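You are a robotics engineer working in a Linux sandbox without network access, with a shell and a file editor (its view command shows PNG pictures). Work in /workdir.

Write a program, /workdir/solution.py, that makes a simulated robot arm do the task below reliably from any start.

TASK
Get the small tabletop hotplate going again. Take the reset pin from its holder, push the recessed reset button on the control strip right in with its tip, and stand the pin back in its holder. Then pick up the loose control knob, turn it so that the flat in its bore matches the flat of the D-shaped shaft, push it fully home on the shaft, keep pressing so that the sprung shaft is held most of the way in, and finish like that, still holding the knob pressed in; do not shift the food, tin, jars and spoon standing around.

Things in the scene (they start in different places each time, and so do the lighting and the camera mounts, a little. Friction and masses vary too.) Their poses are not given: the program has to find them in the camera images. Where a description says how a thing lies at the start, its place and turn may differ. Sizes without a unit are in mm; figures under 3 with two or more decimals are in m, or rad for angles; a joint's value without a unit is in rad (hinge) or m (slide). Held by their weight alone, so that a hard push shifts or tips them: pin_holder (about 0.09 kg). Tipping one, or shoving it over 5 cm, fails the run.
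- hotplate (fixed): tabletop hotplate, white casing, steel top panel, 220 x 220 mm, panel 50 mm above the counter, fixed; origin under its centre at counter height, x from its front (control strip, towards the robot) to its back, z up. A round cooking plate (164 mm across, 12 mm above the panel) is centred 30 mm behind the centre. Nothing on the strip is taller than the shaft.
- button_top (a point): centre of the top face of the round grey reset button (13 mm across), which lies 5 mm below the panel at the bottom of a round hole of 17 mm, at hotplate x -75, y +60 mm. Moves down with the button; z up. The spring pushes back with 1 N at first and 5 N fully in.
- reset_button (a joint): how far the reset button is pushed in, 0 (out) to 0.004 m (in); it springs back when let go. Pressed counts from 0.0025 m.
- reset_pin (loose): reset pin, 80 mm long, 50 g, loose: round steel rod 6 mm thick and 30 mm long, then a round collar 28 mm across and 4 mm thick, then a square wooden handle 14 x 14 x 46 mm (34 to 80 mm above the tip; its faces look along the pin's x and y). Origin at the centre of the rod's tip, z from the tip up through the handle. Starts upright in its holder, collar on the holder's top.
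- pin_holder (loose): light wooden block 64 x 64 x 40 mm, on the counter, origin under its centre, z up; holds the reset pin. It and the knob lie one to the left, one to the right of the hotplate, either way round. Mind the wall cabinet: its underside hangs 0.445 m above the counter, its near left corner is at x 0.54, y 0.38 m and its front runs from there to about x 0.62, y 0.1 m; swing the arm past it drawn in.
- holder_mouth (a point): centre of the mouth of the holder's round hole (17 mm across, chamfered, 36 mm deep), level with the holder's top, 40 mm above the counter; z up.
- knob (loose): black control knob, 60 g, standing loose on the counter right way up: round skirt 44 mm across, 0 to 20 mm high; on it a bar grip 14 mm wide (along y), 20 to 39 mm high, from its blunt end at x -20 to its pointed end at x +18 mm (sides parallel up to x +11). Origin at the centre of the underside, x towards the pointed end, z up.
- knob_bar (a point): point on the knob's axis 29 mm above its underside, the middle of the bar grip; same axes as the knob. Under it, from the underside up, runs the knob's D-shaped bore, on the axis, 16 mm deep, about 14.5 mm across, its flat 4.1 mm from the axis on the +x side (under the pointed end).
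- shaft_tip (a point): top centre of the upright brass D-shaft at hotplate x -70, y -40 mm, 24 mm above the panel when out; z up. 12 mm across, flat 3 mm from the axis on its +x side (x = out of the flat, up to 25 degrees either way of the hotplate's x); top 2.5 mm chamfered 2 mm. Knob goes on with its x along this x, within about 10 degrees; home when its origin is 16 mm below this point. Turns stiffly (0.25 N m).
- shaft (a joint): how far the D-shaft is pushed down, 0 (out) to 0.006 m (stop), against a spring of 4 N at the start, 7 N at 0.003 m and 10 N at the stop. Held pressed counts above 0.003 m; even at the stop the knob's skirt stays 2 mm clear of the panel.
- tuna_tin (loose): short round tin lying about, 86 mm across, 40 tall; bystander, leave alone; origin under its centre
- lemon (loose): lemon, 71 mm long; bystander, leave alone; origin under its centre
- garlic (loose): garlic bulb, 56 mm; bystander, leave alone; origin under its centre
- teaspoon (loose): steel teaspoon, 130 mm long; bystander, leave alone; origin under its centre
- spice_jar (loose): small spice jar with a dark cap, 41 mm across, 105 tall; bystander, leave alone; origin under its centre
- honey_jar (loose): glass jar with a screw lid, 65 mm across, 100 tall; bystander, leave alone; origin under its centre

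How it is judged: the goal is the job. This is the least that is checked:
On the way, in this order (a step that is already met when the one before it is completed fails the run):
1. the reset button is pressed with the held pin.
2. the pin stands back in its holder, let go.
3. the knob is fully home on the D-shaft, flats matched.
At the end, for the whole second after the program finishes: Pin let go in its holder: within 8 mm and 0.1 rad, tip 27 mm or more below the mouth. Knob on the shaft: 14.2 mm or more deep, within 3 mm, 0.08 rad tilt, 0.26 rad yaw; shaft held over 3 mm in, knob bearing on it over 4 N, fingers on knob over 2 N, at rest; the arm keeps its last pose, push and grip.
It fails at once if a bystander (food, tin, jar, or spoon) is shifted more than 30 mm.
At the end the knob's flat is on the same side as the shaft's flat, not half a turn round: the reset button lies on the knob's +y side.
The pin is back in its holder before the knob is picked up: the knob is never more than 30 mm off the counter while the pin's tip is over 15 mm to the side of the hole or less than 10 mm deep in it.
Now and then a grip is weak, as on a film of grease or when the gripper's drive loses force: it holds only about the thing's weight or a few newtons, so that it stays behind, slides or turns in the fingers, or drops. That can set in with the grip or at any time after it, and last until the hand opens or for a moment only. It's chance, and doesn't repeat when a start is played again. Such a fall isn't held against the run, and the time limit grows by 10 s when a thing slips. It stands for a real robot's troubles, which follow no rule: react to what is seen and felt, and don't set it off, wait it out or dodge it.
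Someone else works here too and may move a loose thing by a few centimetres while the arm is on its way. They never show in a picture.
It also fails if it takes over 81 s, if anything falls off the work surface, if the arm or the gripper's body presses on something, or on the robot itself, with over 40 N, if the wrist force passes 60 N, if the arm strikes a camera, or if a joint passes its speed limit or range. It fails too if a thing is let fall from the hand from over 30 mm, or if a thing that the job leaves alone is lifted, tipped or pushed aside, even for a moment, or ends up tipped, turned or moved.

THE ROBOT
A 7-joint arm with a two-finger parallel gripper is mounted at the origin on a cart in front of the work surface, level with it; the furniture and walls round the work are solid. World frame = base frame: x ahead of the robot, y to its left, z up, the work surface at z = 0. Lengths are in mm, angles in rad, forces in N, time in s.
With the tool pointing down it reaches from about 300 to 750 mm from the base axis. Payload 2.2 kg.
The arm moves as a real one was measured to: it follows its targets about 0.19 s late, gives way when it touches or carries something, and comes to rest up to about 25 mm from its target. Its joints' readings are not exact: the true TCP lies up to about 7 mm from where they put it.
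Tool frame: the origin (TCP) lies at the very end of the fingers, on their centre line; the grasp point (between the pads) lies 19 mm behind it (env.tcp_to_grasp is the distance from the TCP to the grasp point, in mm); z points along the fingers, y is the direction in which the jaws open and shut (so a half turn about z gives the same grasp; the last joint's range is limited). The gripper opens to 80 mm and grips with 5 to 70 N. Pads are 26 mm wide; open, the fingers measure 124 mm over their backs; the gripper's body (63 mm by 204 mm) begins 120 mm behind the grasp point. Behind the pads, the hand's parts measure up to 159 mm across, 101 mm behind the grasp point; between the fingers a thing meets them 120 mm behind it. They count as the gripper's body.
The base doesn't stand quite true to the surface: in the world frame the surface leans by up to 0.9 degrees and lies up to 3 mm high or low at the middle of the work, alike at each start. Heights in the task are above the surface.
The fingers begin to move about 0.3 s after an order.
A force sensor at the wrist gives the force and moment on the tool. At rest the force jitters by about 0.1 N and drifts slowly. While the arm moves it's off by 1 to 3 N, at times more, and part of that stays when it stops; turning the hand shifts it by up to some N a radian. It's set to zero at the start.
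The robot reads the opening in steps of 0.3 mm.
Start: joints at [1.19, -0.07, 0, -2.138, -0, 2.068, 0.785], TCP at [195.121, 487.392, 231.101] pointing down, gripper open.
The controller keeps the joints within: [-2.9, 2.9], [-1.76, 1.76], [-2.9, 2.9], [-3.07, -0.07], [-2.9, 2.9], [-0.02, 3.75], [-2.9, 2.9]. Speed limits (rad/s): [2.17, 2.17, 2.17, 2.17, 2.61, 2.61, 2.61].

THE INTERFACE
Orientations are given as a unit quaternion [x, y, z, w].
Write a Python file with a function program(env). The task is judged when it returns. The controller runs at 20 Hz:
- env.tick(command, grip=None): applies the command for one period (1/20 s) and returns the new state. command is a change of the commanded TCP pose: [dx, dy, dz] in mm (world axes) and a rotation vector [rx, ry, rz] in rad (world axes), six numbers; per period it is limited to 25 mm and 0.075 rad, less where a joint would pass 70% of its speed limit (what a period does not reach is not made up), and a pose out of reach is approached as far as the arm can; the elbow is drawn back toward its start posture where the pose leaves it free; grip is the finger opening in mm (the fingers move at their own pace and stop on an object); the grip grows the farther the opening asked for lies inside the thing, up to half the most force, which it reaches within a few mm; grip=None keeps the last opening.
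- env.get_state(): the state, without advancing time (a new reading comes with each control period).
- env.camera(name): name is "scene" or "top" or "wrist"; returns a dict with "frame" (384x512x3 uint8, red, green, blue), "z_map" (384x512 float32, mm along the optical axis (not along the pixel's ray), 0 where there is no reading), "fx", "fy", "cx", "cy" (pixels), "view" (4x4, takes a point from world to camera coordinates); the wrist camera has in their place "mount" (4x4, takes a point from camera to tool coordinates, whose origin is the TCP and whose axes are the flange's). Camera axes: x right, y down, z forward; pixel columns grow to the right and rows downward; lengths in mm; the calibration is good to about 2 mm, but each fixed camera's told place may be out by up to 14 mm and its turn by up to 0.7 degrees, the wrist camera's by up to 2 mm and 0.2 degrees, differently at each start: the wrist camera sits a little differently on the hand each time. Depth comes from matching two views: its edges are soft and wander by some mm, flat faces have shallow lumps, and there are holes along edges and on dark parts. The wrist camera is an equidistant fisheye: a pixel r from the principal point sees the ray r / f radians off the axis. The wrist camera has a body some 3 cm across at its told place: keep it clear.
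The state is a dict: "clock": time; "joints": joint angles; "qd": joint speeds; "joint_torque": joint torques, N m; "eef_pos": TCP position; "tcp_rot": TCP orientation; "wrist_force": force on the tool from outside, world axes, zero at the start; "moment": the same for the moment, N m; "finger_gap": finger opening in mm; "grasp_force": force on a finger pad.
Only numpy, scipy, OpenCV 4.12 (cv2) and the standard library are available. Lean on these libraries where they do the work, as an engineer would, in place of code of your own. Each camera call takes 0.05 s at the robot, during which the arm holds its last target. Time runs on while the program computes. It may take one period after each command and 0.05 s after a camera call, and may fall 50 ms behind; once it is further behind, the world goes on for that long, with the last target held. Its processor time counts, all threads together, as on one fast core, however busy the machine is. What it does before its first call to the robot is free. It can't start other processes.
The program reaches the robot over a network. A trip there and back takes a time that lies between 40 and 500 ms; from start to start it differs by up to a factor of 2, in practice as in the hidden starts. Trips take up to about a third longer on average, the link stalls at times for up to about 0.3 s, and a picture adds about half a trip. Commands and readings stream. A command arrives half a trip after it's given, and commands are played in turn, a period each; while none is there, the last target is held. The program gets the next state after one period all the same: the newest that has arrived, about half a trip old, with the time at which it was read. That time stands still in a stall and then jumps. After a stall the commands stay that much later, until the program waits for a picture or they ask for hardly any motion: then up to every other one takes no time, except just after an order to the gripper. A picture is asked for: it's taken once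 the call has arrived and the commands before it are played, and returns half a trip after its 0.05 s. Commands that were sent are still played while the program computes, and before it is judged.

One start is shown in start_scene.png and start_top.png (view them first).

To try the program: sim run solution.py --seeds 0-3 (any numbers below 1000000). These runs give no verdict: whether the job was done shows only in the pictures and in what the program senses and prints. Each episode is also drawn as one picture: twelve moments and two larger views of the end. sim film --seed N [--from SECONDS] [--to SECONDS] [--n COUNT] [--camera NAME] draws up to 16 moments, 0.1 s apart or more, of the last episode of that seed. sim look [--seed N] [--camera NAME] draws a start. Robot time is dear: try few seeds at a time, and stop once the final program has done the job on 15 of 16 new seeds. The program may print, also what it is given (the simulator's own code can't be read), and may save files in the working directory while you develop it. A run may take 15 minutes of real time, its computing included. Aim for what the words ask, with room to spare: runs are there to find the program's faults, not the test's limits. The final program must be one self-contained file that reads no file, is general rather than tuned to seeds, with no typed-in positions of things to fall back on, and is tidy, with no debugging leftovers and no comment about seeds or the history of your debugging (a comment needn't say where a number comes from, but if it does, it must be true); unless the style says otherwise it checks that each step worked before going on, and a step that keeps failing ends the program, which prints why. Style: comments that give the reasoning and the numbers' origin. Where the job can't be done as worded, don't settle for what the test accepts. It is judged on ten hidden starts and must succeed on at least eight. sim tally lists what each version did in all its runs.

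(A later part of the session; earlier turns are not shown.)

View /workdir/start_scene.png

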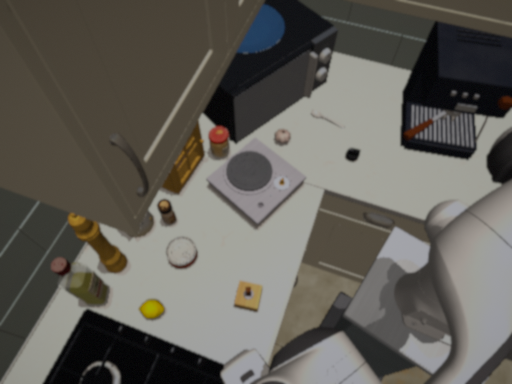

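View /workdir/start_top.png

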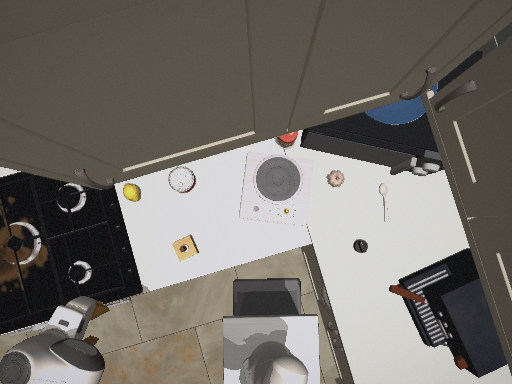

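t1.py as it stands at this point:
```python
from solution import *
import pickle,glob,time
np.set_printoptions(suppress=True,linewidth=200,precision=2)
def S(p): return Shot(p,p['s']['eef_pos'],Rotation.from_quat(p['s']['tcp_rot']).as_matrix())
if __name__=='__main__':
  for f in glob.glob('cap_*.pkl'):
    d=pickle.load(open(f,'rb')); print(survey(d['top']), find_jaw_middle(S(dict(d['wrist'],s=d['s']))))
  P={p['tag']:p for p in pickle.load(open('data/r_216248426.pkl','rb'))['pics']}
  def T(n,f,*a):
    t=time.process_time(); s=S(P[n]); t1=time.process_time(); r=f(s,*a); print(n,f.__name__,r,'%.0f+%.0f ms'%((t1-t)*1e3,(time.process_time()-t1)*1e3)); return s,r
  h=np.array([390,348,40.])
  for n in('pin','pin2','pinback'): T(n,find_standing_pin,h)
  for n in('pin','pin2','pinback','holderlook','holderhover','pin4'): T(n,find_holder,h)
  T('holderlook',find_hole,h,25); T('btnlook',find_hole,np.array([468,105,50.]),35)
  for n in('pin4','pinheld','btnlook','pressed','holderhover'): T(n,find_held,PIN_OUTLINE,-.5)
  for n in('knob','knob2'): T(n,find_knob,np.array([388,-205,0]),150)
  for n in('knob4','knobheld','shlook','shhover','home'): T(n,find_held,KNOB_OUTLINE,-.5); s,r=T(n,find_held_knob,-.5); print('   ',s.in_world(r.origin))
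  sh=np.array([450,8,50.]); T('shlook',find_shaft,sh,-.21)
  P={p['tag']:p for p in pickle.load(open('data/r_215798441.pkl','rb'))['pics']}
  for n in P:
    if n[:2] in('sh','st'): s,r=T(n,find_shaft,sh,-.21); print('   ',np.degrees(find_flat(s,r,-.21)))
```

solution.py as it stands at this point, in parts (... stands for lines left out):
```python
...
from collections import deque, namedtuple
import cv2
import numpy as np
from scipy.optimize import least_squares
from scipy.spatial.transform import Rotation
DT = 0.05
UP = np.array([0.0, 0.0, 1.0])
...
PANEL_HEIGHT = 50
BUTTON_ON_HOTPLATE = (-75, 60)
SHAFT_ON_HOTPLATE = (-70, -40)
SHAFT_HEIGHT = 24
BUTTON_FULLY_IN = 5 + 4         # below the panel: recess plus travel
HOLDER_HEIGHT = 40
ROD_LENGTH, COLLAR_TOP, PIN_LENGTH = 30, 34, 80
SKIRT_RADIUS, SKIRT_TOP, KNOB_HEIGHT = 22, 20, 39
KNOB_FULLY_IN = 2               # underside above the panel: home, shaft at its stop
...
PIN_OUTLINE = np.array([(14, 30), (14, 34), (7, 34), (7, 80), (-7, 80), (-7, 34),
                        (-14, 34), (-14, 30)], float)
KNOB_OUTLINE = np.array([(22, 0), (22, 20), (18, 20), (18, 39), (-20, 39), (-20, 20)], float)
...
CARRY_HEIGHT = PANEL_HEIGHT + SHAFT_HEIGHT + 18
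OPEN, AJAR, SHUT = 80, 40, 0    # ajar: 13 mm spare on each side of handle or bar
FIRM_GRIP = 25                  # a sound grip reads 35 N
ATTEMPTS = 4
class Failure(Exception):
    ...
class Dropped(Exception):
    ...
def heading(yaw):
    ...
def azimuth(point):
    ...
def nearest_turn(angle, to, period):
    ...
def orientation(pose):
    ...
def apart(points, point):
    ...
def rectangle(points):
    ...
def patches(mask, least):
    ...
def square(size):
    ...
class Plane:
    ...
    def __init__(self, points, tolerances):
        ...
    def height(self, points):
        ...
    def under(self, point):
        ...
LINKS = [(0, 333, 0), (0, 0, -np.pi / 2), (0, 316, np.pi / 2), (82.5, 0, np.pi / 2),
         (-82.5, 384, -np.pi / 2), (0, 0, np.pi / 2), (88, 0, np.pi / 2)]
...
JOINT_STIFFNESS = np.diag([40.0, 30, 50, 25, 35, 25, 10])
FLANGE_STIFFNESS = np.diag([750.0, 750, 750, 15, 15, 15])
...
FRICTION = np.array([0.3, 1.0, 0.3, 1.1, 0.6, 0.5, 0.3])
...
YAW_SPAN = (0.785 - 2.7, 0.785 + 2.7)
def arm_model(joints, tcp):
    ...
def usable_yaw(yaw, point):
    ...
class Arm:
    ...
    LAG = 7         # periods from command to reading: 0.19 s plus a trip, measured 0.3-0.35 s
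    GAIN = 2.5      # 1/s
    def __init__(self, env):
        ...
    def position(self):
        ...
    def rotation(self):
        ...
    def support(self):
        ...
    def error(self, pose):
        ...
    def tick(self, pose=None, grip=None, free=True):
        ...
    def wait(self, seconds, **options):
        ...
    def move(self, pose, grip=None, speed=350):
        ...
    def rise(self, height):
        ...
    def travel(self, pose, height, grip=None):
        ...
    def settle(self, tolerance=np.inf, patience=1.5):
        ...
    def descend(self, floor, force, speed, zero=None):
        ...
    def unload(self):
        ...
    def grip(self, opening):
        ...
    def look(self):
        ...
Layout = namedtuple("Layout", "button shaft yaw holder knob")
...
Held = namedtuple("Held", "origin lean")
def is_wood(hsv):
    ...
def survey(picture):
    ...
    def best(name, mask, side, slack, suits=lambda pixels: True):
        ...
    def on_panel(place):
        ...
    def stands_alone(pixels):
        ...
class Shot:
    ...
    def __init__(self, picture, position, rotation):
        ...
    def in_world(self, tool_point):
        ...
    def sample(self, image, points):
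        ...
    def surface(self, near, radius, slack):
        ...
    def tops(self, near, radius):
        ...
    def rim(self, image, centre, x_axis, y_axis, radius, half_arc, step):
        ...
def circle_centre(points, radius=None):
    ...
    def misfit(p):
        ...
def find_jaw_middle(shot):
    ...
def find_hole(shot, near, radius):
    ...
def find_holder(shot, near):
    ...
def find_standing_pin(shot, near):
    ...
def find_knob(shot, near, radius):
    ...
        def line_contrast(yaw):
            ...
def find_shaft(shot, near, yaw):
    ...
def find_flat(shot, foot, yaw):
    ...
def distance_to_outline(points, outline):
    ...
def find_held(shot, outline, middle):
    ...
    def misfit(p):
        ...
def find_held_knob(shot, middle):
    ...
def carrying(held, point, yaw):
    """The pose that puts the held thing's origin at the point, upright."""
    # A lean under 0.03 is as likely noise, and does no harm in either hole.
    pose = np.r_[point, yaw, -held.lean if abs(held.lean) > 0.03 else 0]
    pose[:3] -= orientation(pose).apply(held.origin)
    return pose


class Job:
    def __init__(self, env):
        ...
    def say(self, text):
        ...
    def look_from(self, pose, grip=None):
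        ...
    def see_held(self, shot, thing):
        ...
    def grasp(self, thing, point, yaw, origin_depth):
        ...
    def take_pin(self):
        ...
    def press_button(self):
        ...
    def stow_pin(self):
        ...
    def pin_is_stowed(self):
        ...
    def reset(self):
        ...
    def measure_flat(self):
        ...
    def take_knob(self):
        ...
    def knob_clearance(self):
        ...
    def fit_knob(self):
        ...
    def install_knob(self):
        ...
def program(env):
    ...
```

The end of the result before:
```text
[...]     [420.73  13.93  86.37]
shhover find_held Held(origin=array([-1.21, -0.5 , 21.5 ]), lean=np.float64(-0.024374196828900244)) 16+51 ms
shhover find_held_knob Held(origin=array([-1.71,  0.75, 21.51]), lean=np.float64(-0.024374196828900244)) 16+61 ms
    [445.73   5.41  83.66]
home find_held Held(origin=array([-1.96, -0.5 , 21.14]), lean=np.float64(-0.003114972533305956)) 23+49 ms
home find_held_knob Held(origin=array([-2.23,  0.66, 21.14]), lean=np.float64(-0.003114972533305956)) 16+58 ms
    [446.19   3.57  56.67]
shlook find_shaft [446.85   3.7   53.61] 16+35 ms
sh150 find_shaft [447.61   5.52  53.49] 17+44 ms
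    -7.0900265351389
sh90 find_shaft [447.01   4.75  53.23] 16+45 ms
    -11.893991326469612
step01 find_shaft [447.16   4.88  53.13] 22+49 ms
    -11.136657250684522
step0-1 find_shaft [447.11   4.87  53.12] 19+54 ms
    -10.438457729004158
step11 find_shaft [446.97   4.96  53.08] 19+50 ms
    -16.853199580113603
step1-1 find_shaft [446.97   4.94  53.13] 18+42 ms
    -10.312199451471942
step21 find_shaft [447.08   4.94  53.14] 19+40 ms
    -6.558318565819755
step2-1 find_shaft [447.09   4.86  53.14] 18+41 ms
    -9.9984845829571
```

```bash
cd /workdir; python3 - <<'E'
s=open('solution.py').read()
s=s.replace('''    # A lean under 0.03 is as likely noise, and does no harm in either hole.
    pose = np.r_[point, yaw, -held.lean if abs(held.lean) > 0.03 else 0]''','''    # A lean under 0.045 may be the counter's or the camera's, and does no harm in either hole.
    pose = np.r_[point, yaw, -held.lean if abs(held.lean) > 0.045 else 0]''')
open('solution.py','w').write(s)
E
cat solution.py wrap.py > x.py; sim run x.py --seeds 1-4
```

```text
seed 1: ran (56.11 s, 0.06 s of it while the program computed)
  peaks (forces smoothed over 0.04 s; joint_speed as a share of its limit): {'wrist_N': 15.87, 'joint_speed': 0.4}
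  printed:
          held 4 True [ 0.6 -1.3 35.9] -0.028 35.0
      8.2 s  pin in hand
          held 5 True [ 0.2 -1.3 35.9] -0.019 35.0
          held 6 True [ 0.2 -1.3 35.7] -0.02 35.0
     14.7 s  pin tip 9.5 mm below the panel with 10.4 N
          held 7 True [-0.1 -1.3 35.8] -0.015 35.0
          held 8 True [ 0.9 -1.3 35.6] -0.031 35.0
     21.4 s  pin tip 29.6 mm deep in the holder
     23.6 s  pin stands in its holder
          flat 2.1      flat -0.9      flat -0.8      flat 0.0      flat 1.2 26.6 s  flat at -10 degrees to the hotplate
          flat 0.2      flat -1.0      flat 0.3      flat 1.5      flat 2.1 28.1 s  flat at -10 degrees to the hotplate
          held 22 True [-3.5 -1.6 22.1] -0.029 35.0
     35.9 s  knob in hand
          held 23 True [-3.6 -1.4 22.1] -0.032 35.0
          held 24 True [-3.8 -1.5 21.9] -0.026 35.0
     46.7 s  knob 4.0 mm above the panel with 14.5 N
          held 25 True [-3.8 -1.3 22.1] -0.013 35.0
          held 26 True [-3.9 -1.6 22. ] -0.031 35.0
     54.7 s  knob 3.8 mm above the panel with 15.6 N
     54.7 s  done: holding the knob pressed in
    /workdir/data/r_217039098.pkl
seed 2: ran (51.22 s, 0.06 s of it while the program computed)
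  peaks (forces smoothed over 0.04 s; joint_speed as a share of its limit): {'wrist_N': 14.97, 'joint_speed': 0.43}; upsets: ['knob was moved 19 mm at 33.7 s']
  printed:
          held 4 True [ 2.2  0.4 35.4] -0.034 35.0
      7.9 s  pin in hand
          held 5 True [ 2.2  0.4 35.2] -0.037 35.0
          held 6 True [ 1.4  0.4 35.2] -0.023 35.0
     15.5 s  pin tip 9.7 mm below the panel with 11.0 N
          held 7 True [ 1.3  0.4 35.3] -0.019 35.0
          held 8 True [ 1.6  0.4 35.3] -0.027 35.0
     23.2 s  pin tip 30.4 mm deep in the holder
     26.1 s  pin stands in its holder
          flat 4.7      flat 3.5      flat 1.0      flat 1.8      flat 1.1 31.1 s  flat at 10 degrees to the hotplate
          flat 1.3      flat 1.5      flat -0.5      flat 0.9      flat 4.7 32.8 s  flat at 10 degrees to the hotplate
          held 22 True [-3.   0.2 21.2] -0.021 35.0
     41.0 s  knob in hand
          held 23 True [-3.   0.2 21. ] -0.022 35.0
          held 24 True [-3.2  0.3 21. ] -0.014 35.2
     49.8 s  knob 3.9 mm above the panel with 14.9 N
     49.8 s  done: holding the knob pressed in
    /workdir/data/r_217046372.pkl
seed 3: ran (85.86 s, 0.09 s of it while the program computed)
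  peaks (forces smoothed over 0.04 s; joint_speed as a share of its limit): {'wrist_N': 15.63, 'joint_speed': 0.43}; upsets: ['knob was moved 25 mm at 38.8 s']
  printed:
          held 4 True [ 0.4 -0.  45.9] -0.032 1.2
      8.0 s  no sound grip on the pin
          held 6 True [ 0.9 -0.  40.2] -0.015 35.0
     14.7 s  no sound grip on the pin
          held 8 True [ 1.3 -0.  35.7] -0.007 35.0
     21.2 s  pin in hand
          held 9 True [ 1.5 -0.  35.6] -0.009 35.0
          held 10 True [ 1.2 -0.  35.4] -0.006 35.0
     27.8 s  pin tip 9.5 mm below the panel with 10.4 N
          held 11 True [ 1.8 -0.  35.6] -0.015 35.0
          held 12 True [ 3.  -0.  35.7] -0.035 35.0
     34.9 s  pin tip 30.4 mm deep in the holder
     37.2 s  pin stands in its holder
          flat 4.4      flat 6.2      flat 5.7      flat 3.8      flat 6.9 41.1 s  flat at 5 degrees to the hotplate
          held 23 True [-2.9 -0.1 22.2] -0.022 35.0
     50.6 s  knob in hand
          held 24 True [-2.8 -0.1 22.2] -0.023 35.0
          held 25 True [-3.6 -0.2 21.8] -0.001 35.0
     59.4 s  knob 4.0 mm above the panel with 14.5 N
          held 26 True [-2.8 -0.2 22.1] -0.025 35.0
          held 27 True [-3.6 -0.2 21.8] 0.001 35.0
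     68.0 s  knob 4.0 mm above the panel with 14.3 N
          held 28 True [-2.7 -0.2 22.1] -0.035 35.0
          held 29 True [-3.6 -0.3 21.7] -0.001 35.0
     76.6 s  knob 4.2 mm above the panel with 15.6 N
          held 30 True [-2.8 -0.2 22.2] -0.036 35.0
          held 31 True [-3.5 -0.2 21.7] -0.006 35.0
     84.4 s  knob 3.9 mm above the panel with 14.7 N
     84.4 s  done: holding the knob pressed in
    WEAK 6.7917 13.85 35
    /workdir/data/r_217152555.pkl
seed 4: ran (49.38 s, 0.07 s of it while the program computed)
  peaks (forces smoothed over 0.04 s; joint_speed as a share of its limit): {'wrist_N': 14.31, 'joint_speed': 0.36}
  printed:
          held 4 True [ 0.6 -0.1 36.3] -0.025 35.1
      8.4 s  pin in hand
          held 5 True [ 1.2 -0.1 36.2] -0.033 35.1
          held 6 True [ 0.4 -0.1 36.1] -0.021 35.2
     15.3 s  pin tip 9.9 mm below the panel with 11.1 N
          held 7 True [ 0.6 -0.1 36.2] -0.025 35.2
          held 8 True [ 0.7 -0.1 36.1] -0.024 35.2
     22.9 s  pin tip 30.7 mm deep in the holder
     25.2 s  pin stands in its holder
          flat 10.7      flat 9.8      flat 6.0      flat 6.1      flat 10.4 28.9 s  flat at 20 degrees to the hotplate
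          flat 7.3      flat 8.2      flat 8.5      flat 3.8      flat 8.6 30.8 s  flat at 18 degrees to the hotplate
          held 22 True [-0.7 -0.1 22.1] -0.022 35.1
     39.0 s  knob in hand
          held 23 True [-0.7 -0.2 22. ] -0.024 35.1
          held 24 True [-0.9 -0.1 22. ] -0.023 35.3
     48.0 s  knob 3.9 mm above the panel with 14.3 N
     48.0 s  done: holding the knob pressed in
    /workdir/data/r_217022286.pkl
seed 1 drawn, picture: /workdir/pics/film_8_1.png
seed 2 drawn, picture: /workdir/pics/film_8_2.png
seed 3 drawn, picture: /workdir/pics/film_8_3.png
seed 4 drawn, picture: /workdir/pics/film_8_4.png
4 run
```

```bash
cd /workdir; cat > a3.py <<'E'
from t1 import *
import sys
im=np.full((700,1400,3),255,'u1')
for f,c in zip(['217039098','217046372','217152555','217022286'],[(0,0,255),(0,150,0),(255,0,0),(0,0,0)]):
    d=pickle.load(open('data/r_%s.pkl'%f,'rb')); L=d['log']; s=S(d['pics'][-1]); h=find_held_knob(s,find_jaw_middle(S(d['pics'][1])))
    o=s.in_world(h.origin); pl=s.surface(o-[0,0,4],50,6); cl=pl.height(o)
    s2=S(d['pics'][-2]); foot=find_shaft(s2,o-[0,0,4],d['log'][-1]['pose'][3]); p2=s2.surface(foot,45,12); H=p2.height(s2.world); m=(apart(s2.world,foot)<3)&(H>20)
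    r=apart(s2.world,foot)
    print(cl,pl.k,'tip',np.median(H[m]),'ring',np.median(H[(r>7)&(r<8.5)&(H<4)]),'dial',np.median(H[(r>12)&(r<22)&(H<4)]),'out',np.median(H[(r>30)&(r<40)&(H<4)]),'xy',o-foot)
    T=L[-110:]; z=np.array([l['eef_pos'][2] for l in T]); z+=cl-z[-1]; F=np.array([l['wrist_force'][2] for l in T]); F-=np.median(F[:15])
    cv2.polylines(im,[np.c_[(30-z)*45,650-F*40].astype('i4')],False,c)
for z in range(0,30,2): cv2.line(im,((30-z)*45,0),((30-z)*45,700),(210,210,210)); cv2.putText(im,str(z),((30-z)*45,690),0,.5,0)
for F in range(0,16,2): cv2.line(im,(0,650-F*40),(1400,650-F*40),(210,210,210)); cv2.putText(im,str(F),(0,650-F*40),0,.5,0)
cv2.imwrite('m.png',im)
E
python3 a3.py
```

View /workdir/m.png

View /workdir/pics/film_8_4.png

```text
3.7727799105881488 [ 0.03  0.01 36.93] tip 23.548582346667583 ring 0.8436589554157408 dial 0.34604180399615814 out -0.06430991153460752 xy [0.08 0.5  3.2 ]
3.9386855904807874 [ 0.04  0.   33.08] tip 23.524718302149623 ring 0.8348571058978145 dial 0.32317038119465735 out -0.039431489438118916 xy [-0.07 -0.14  3.09]
3.9492321269962787 [ 0.03  0.01 37.55] tip 23.532684721829618 ring 0.7417656468844456 dial 0.34819616324929825 out -0.017286265685704905 xy [-0.03  0.11  3.44]
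3.9318182452892714 [ 0.05  0.01 26.68] tip 23.579337884160743 ring 0.6435929236681623 dial 0.34968252281165846 out -0.06637672957492313 xy [-0.06 -0.13  2.75]
```

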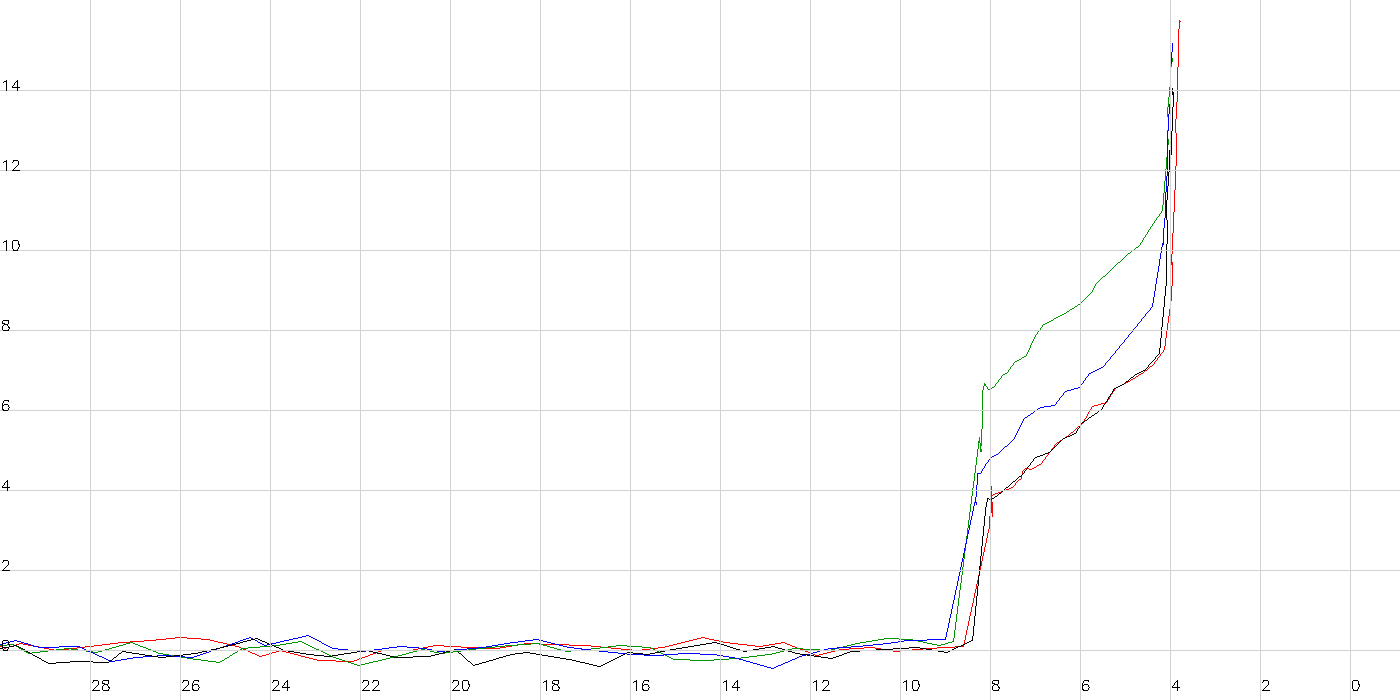

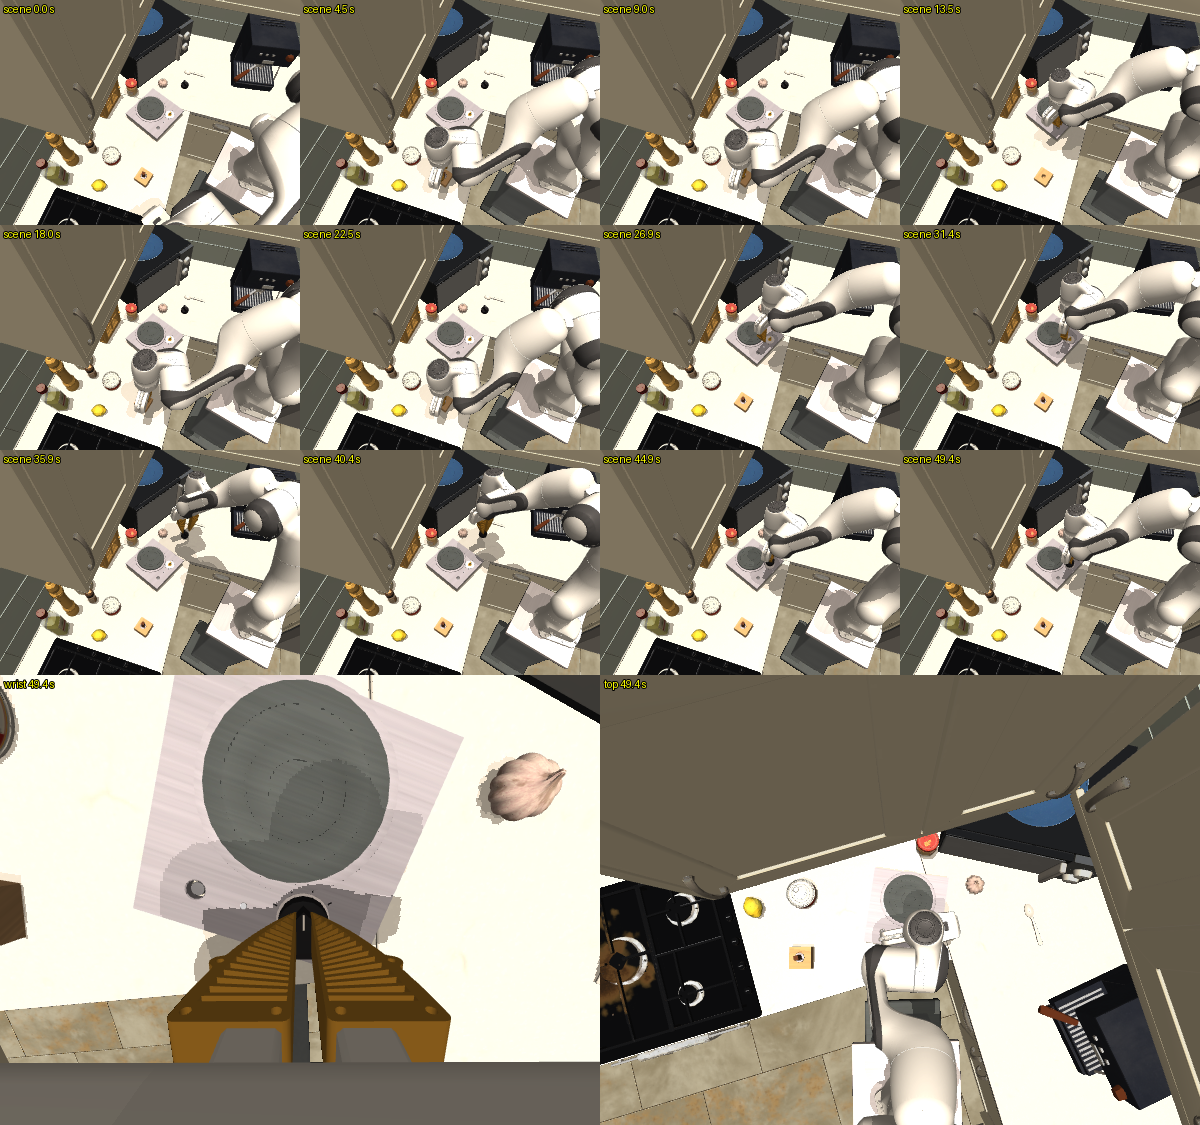

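```bash
cd /workdir; cat > a4.py <<'E'
from t1 import *
d=pickle.load(open('data/r_217022286.pkl','rb')); s=S(d['pics'][12]); yaw=-.2
e=S(d['pics'][-1]); foot=find_shaft(s,e.position*[1,1,0]+[0,0,53],.1); pl=s.surface(foot,45,6); H=pl.height(s.world)
g=np.stack(np.meshgrid(np.arange(60,-40,-.125),np.arange(50,-50,-.125),indexing='ij'),-1); G=foot+np.dstack([g,0*g[...,0]])
h=s.sample(H,G); im=cv2.applyColorMap(np.clip((h+2)*16,0,255).astype('u1'),cv2.COLORMAP_TURBO); c=np.dstack([s.sample(s.picture['frame'][...,i],G) for i in (2,1,0)]).astype('u1')
for i in (im,c): cv2.circle(i,(400,480),176,(0,0,0))
cv2.imwrite('m.png',np.hstack([im,c]))
for r in range(14,36): print(r,s.sample(H,(foot+r*heading(.2))[None,None])[0,0].round(1),end=' | ')
for f in ['217039098','217046372','217152555','217022286']:
  L=pickle.load(open('data/r_%s.pkl'%f,'rb'))['log']; print()
  for l in L[-60::5]: print(l['eef_pos'],l['wrist_force']-L[-90]['wrist_force'],l['moment']-L[-90]['moment'])
E
python3 a4.py
```

View /workdir/m.png

```text
14 0.4 | 15 0.4 | 16 0.3 | 17 0.8 | 18 0.2 | 19 0.4 | 20 -0.6 | 21 -0.1 | 22 0.2 | 23 0.4 | 24 0.8 | 25 -0.6 | 26 1.2 | 27 3.0 | 28 2.8 | 29 2.7 | 30 3.0 | 31 4.1 | 32 3.1 | 33 5.8 | 34 9.9 | 35 10.9 | 
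[514.14  20.04  92.36] [-0.03 -0.11 -0.08] [-0.01  0.02 -0.01]
[514.14  20.07  89.33] [ 0.14  0.2  -0.18] [-0.01  0.02 -0.02]
[514.19  20.15  85.91] [-0.09 -0.21 -0.37] [ 0.    0.02 -0.01]
[514.15  20.2   82.65] [ 0.09 -0.08 -0.16] [-0.02  0.02 -0.01]
[514.23  20.2   82.03] [-1.13 -0.08  3.4 ] [-0.03  0.41  0.  ]
[514.19  20.18  81.56] [-1.12 -0.03  3.83] [-0.03  0.43 -0.01]
[514.19  20.17  81.14] [-1.4  -0.02  4.27] [-0.01  0.47 -0.01]
[514.22  20.18  79.77] [-1.63  0.05  5.86] [-0.03  0.6  -0.02]
[514.21  20.15  78.42] [-1.96  0.1   6.91] [-0.05  0.74 -0.  ]
[514.27  20.15  78.03] [-3.   -0.02  9.41] [-0.05  1.01 -0.01]
[514.27  20.14  77.92] [-4.07 -0.21 12.58] [-0.07  1.39 -0.01]
[514.31  20.14  77.88] [-5.   -0.15 15.08] [-0.08  1.67 -0.01]

[460.23 -85.96  93.86] [-0.28 -0.36 -0.31] [0.02 0.03 0.01]
[460.17 -85.97  90.62] [ 0.01 -0.22  0.03] [0.03 0.01 0.02]
[460.19 -85.93  87.61] [-0.14 -0.08 -0.36] [0.02 0.03 0.02]
[460.18 -85.91  84.16] [-0.11 -0.32 -0.15] [0.03 0.05 0.02]
[460.21 -85.94  81.39] [-0.24 -0.2   0.08] [ 0.02  0.03 -0.01]
[460.29 -85.94  80.79] [-1.81  0.31  4.87] [0.12 0.64 0.  ]
[460.28 -85.92  80.7 ] [-2.25  0.3   6.53] [0.17 0.81 0.01]
[460.26 -85.93  80.03] [-2.13  0.37  7.05] [0.18 0.81 0.03]
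[460.23 -85.96  78.87] [-2.73  0.57  8.31] [0.2  0.94 0.01]
[460.23 -85.93  77.51] [-3.14  0.68  9.75] [ 0.22  1.07 -0.  ]
[460.29 -85.93  76.63] [-4.1   0.91 12.67] [ 0.3   1.42 -0.01]
[460.33 -85.93  76.52] [-4.82  0.94 14.62] [0.34 1.64 0.01]

[444.42 -62.55  95.11] [-0.19 -0.18 -0.  ] [ 0.03 -0.01 -0.01]
[444.41 -62.48  92.08] [-0.18  0.06  0.17] [-0.    0.01  0.  ]
[444.42 -62.44  88.77] [ 0.07 -0.1  -0.17] [ 0.01 -0.   -0.03]
[444.43 -62.45  85.56] [-0.08 -0.23 -0.05] [ 0.    0.02 -0.01]
[444.46 -62.43  82.39] [-0.47 -0.23  3.32] [0.03 0.23 0.01]
[444.61 -62.43  82.29] [-1.26  0.13  4.16] [ 0.07  0.49 -0.02]
[444.63 -62.45  81.82] [-1.78 -0.07  4.81] [ 0.08  0.54 -0.02]
[444.64 -62.44  80.33] [-1.88 -0.08  6.37] [ 0.03  0.68 -0.  ]
[444.7  -62.44  79.26] [-2.06  0.03  7.29] [ 0.02  0.81 -0.01]
[444.78 -62.46  78.15] [-3.15 -0.1  10.04] [ 0.03  1.13 -0.01]
[444.86 -62.45  78.05] [-4.07  0.28 12.54] [ 0.09  1.41 -0.02]
[444.92 -62.47  78.  ] [-4.7   0.31 14.43] [ 0.16  1.63 -0.  ]

[471.46 -42.04  95.24] [0.28 0.18 0.22] [ 0.03 -0.02  0.  ]
[471.33 -42.    92.  ] [-0.01  0.42  0.  ] [-0.02  0.    0.  ]
[471.36 -41.97  88.58] [-0.01  0.11  0.32] [-0.   -0.   -0.01]
[471.34 -41.96  85.34] [0.03 0.19 0.47] [0.01 0.   0.  ]
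[471.36 -41.95  82.14] [0.24 0.31 0.45] [-0.   -0.01  0.  ]
[471.4  -41.94  80.62] [-1.11  0.18  4.07] [ 0.02  0.4  -0.01]
[471.4  -41.95  80.26] [-1.21  0.17  4.35] [ 0.05  0.45 -0.01]
[471.4  -41.97  78.91] [-1.55  0.46  5.66] [ 0.04  0.55 -0.02]
[471.44 -41.99  77.54] [-1.83  0.69  7.04] [0.08 0.69 0.01]
[471.46 -41.97  76.61] [-2.8   0.67  9.97] [0.11 1.06 0.01]
[471.49 -41.99  76.56] [-3.73  0.72 12.47] [ 0.14  1.35 -0.02]
[471.58 -41.96  76.48] [-4.49  0.66 14.41] [ 0.18  1.55 -0.  ]
```

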